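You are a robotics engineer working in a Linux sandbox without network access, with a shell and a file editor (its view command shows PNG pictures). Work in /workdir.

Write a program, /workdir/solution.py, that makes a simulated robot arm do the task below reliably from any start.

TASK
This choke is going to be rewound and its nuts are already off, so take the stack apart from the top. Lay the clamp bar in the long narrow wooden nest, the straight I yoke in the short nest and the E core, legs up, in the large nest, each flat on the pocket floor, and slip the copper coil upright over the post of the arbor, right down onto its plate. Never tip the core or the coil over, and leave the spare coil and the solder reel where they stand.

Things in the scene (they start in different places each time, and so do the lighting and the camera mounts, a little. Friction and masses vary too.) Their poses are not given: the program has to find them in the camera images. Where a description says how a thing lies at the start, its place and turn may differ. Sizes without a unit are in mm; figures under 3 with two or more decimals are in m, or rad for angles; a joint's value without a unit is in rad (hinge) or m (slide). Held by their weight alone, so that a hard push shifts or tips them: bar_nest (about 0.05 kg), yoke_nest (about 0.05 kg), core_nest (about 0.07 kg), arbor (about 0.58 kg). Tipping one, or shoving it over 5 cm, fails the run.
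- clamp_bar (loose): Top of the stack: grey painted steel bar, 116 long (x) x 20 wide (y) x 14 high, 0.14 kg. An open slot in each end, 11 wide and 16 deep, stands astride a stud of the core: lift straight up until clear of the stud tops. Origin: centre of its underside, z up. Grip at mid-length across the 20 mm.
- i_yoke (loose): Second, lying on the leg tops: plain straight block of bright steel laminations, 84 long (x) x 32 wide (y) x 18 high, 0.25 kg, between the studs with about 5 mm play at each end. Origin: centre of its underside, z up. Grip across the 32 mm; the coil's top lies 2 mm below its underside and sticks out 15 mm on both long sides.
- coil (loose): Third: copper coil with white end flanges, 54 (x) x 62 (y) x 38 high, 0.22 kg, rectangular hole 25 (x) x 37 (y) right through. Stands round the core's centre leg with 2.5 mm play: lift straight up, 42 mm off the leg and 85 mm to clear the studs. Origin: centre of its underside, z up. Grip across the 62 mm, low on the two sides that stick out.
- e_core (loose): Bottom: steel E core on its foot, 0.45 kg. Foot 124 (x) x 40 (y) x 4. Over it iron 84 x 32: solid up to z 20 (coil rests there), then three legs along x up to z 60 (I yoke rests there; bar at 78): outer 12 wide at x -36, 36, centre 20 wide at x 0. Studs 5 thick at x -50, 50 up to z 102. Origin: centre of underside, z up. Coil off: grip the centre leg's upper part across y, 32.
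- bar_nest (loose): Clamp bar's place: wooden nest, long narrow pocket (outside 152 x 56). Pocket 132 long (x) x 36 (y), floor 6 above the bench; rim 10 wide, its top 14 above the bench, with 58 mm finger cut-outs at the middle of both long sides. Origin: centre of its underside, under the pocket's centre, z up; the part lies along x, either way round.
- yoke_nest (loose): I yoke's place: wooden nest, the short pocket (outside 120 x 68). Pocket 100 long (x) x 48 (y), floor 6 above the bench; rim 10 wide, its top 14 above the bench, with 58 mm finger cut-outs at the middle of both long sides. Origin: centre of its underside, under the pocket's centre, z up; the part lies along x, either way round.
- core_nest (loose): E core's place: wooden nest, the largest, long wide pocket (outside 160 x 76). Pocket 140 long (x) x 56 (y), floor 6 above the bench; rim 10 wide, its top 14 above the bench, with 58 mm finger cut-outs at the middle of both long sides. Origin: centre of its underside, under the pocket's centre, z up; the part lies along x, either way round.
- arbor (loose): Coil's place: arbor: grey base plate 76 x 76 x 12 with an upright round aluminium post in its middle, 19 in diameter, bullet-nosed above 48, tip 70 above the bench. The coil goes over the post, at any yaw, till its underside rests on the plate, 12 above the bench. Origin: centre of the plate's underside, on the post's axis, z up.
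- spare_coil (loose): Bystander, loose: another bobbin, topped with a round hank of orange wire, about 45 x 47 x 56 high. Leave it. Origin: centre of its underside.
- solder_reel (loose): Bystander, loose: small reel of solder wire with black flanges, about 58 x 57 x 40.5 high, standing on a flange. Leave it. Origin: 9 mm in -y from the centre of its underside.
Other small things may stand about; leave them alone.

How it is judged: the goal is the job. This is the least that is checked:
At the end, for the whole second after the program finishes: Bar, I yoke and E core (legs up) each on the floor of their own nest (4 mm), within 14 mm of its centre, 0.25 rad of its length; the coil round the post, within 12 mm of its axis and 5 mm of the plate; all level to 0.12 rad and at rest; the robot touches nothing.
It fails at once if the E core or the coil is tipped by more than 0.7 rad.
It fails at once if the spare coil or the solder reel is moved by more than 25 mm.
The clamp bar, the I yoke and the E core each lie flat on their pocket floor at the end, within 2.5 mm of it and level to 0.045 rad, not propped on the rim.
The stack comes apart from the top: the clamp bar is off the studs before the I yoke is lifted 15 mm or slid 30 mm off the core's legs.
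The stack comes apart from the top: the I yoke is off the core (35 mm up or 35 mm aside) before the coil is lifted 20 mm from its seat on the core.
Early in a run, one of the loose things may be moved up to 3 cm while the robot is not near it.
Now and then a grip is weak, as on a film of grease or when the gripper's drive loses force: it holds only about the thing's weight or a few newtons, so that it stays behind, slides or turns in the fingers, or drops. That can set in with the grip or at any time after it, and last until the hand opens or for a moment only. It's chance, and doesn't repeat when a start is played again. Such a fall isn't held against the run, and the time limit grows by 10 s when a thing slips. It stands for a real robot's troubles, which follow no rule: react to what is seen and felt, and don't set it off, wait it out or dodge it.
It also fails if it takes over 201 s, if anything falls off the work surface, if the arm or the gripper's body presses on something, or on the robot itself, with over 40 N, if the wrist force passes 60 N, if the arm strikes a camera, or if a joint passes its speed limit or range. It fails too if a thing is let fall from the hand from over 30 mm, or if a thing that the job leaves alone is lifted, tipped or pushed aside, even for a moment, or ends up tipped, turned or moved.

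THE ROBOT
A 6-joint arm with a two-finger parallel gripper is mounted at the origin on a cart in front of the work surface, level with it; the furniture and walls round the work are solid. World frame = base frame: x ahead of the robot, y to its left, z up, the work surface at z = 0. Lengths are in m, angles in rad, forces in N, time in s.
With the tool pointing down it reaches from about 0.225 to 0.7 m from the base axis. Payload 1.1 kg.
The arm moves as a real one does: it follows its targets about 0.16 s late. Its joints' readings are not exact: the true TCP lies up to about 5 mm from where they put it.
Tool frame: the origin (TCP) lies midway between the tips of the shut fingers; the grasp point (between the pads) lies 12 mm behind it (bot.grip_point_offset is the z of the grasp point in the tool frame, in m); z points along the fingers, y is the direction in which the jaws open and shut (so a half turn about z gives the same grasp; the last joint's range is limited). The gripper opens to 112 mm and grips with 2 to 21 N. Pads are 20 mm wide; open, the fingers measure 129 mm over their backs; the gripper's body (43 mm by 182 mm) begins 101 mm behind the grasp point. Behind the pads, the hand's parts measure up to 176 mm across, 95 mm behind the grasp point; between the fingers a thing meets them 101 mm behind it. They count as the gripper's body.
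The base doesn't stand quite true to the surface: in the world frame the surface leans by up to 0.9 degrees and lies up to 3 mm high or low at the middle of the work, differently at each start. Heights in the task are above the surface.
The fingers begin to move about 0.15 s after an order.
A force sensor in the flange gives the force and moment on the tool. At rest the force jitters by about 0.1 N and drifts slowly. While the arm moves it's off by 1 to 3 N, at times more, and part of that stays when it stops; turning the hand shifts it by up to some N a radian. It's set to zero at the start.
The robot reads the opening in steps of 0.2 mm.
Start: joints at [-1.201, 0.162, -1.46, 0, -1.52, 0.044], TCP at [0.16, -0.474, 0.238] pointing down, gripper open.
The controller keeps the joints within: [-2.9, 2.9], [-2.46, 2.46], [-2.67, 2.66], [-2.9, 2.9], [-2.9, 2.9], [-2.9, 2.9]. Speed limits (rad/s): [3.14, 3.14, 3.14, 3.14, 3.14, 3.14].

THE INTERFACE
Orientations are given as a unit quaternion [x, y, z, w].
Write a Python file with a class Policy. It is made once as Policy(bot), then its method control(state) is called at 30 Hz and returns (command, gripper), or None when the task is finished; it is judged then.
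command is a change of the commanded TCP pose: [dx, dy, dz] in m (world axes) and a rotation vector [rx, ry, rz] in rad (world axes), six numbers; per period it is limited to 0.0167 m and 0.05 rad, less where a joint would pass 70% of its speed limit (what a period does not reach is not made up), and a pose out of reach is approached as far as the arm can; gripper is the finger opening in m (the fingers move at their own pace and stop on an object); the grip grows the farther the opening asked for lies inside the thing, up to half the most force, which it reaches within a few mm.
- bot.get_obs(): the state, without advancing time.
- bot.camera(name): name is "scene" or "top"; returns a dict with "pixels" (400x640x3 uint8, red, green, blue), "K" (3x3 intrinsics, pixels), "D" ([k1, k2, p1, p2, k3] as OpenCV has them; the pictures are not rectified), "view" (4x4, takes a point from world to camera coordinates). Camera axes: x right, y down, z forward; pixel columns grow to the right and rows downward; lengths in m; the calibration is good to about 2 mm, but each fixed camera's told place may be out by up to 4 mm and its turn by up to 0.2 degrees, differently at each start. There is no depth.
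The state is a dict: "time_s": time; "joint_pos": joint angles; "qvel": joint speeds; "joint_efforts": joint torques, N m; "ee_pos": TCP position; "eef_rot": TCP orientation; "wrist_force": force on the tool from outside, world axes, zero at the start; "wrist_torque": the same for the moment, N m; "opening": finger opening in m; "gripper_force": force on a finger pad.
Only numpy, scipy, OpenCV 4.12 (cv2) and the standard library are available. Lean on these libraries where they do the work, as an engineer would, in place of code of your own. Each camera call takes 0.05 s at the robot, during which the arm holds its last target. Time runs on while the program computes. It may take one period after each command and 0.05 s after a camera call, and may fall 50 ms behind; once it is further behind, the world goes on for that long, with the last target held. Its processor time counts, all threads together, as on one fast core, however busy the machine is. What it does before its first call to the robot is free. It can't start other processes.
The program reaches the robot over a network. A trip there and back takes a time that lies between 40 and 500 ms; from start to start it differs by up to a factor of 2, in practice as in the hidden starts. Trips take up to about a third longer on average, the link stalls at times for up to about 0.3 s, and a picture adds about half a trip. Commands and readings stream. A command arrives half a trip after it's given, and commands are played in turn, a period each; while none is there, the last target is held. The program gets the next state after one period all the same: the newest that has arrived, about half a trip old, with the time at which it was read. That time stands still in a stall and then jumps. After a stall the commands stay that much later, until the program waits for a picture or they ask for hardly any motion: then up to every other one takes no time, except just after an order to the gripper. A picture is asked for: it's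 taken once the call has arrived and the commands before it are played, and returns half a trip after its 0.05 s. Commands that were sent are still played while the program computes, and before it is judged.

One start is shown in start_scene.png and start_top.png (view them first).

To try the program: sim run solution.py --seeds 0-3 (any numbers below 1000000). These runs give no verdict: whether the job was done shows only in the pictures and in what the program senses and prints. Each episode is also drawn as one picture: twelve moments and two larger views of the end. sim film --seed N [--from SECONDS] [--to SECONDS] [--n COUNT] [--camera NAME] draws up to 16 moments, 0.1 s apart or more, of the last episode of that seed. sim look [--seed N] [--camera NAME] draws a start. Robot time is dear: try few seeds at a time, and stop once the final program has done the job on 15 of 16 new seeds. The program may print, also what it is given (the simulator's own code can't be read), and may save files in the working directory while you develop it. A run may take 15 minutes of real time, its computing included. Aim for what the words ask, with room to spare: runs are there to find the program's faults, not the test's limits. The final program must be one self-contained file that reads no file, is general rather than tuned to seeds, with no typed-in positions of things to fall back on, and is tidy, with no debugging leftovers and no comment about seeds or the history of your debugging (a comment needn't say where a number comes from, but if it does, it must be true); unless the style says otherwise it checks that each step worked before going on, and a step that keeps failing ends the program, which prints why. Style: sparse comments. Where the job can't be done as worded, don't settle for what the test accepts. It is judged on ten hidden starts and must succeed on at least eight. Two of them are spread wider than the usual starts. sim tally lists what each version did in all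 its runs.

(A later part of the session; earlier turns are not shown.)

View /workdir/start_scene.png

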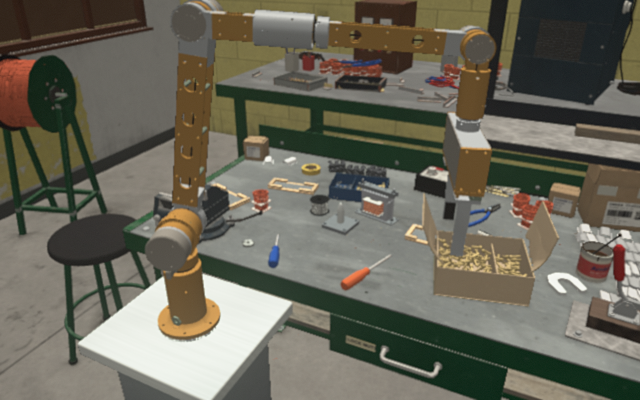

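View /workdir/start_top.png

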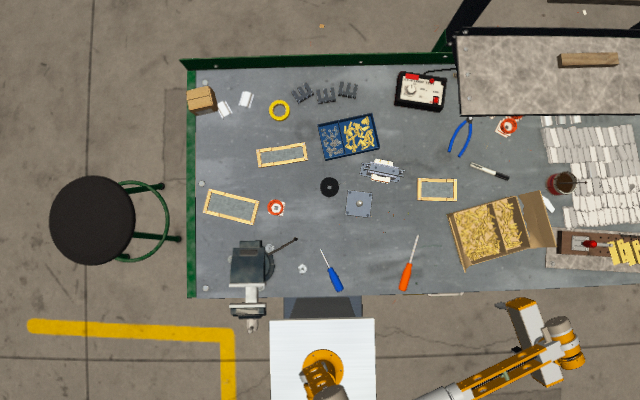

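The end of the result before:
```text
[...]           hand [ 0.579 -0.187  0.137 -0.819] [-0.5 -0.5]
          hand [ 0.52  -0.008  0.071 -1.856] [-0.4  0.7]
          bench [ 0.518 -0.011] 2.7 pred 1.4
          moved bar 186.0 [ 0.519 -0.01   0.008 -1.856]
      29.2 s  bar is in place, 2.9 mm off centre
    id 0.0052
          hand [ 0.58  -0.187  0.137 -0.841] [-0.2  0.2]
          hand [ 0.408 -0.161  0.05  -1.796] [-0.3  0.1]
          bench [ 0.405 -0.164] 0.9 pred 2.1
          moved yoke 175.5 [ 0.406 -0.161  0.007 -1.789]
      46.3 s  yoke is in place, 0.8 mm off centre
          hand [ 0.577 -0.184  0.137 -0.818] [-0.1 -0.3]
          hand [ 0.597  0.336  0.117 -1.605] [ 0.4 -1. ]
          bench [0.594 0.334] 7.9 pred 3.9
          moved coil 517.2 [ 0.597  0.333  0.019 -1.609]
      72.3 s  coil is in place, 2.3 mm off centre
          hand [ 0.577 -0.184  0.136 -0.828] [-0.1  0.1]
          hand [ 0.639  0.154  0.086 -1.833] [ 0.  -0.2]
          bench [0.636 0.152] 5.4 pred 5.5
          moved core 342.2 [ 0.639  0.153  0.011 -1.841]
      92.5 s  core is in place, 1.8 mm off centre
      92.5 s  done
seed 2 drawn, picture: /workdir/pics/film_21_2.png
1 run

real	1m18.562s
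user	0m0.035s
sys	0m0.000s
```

View /workdir/pics/film_21_2.png

```bash
cd /workdir; cat > pl.py <<'E'
import sys,pickle,numpy as np,cv2
L=pickle.load(open(f'data/run_{sys.argv[1]}.pkl','rb'));log=L['log']
t=np.array([l[0]['time_s'] for l in log]);a,b=(map(float,sys.argv[2:4]) if len(sys.argv)>2 else (0,t[-1]))
rows=[('z mm',np.array([[l[0]['ee_pos'][2],l[1][2]] for l in log])*1e3),('xy',np.array([l[0]['ee_pos'][:2] for l in log])*1e3),('F',np.array([l[0]['wrist_force'] for l in log])),('T',np.array([l[0]['wrist_torque'] for l in log])),('open',np.array([[l[0]['opening'],l[2]] for l in log])*1e3),('gf',np.array([[l[0]['gripper_force']] for l in log]))]
m=(t>=a)&(t<=b);W,H=1800,190;im=np.full((H*6,W,3),255,'u1')
for i,(n,y) in enumerate(rows):
    y=y[m];lo,hi=y.min(),y.max()+1e-6
    for k in np.linspace(lo,hi,5):
        v=int(i*H+H-10-(k-lo)/(hi-lo)*(H-20));cv2.line(im,(0,v),(W,v),(220,)*3);cv2.putText(im,f'{n} {k:.2f}',(0,v+4),0,.4,(0,0,0))
    for c,col in zip(y.T,[(0,0,255),(0,160,0),(255,0,0)]):
        cv2.polylines(im,[np.c_[(t[m]-a)/(b-a)*W,i*H+H-10-(c-lo)/(hi-lo)*(H-20)].astype('i4')],False,col,1,cv2.LINE_AA)
for k in np.arange(np.ceil(a),b,1 if b-a<30 else 5): x=int((k-a)/(b-a)*W);cv2.line(im,(x,0),(x,6*H),(230,)*3);cv2.putText(im,'%d'%k,(x,H+5),0,.45,(0,0,0))
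cv2.imwrite('/tmp/p.png',im)
E
python3 pl.py 0.0052
```

View /tmp/p.png

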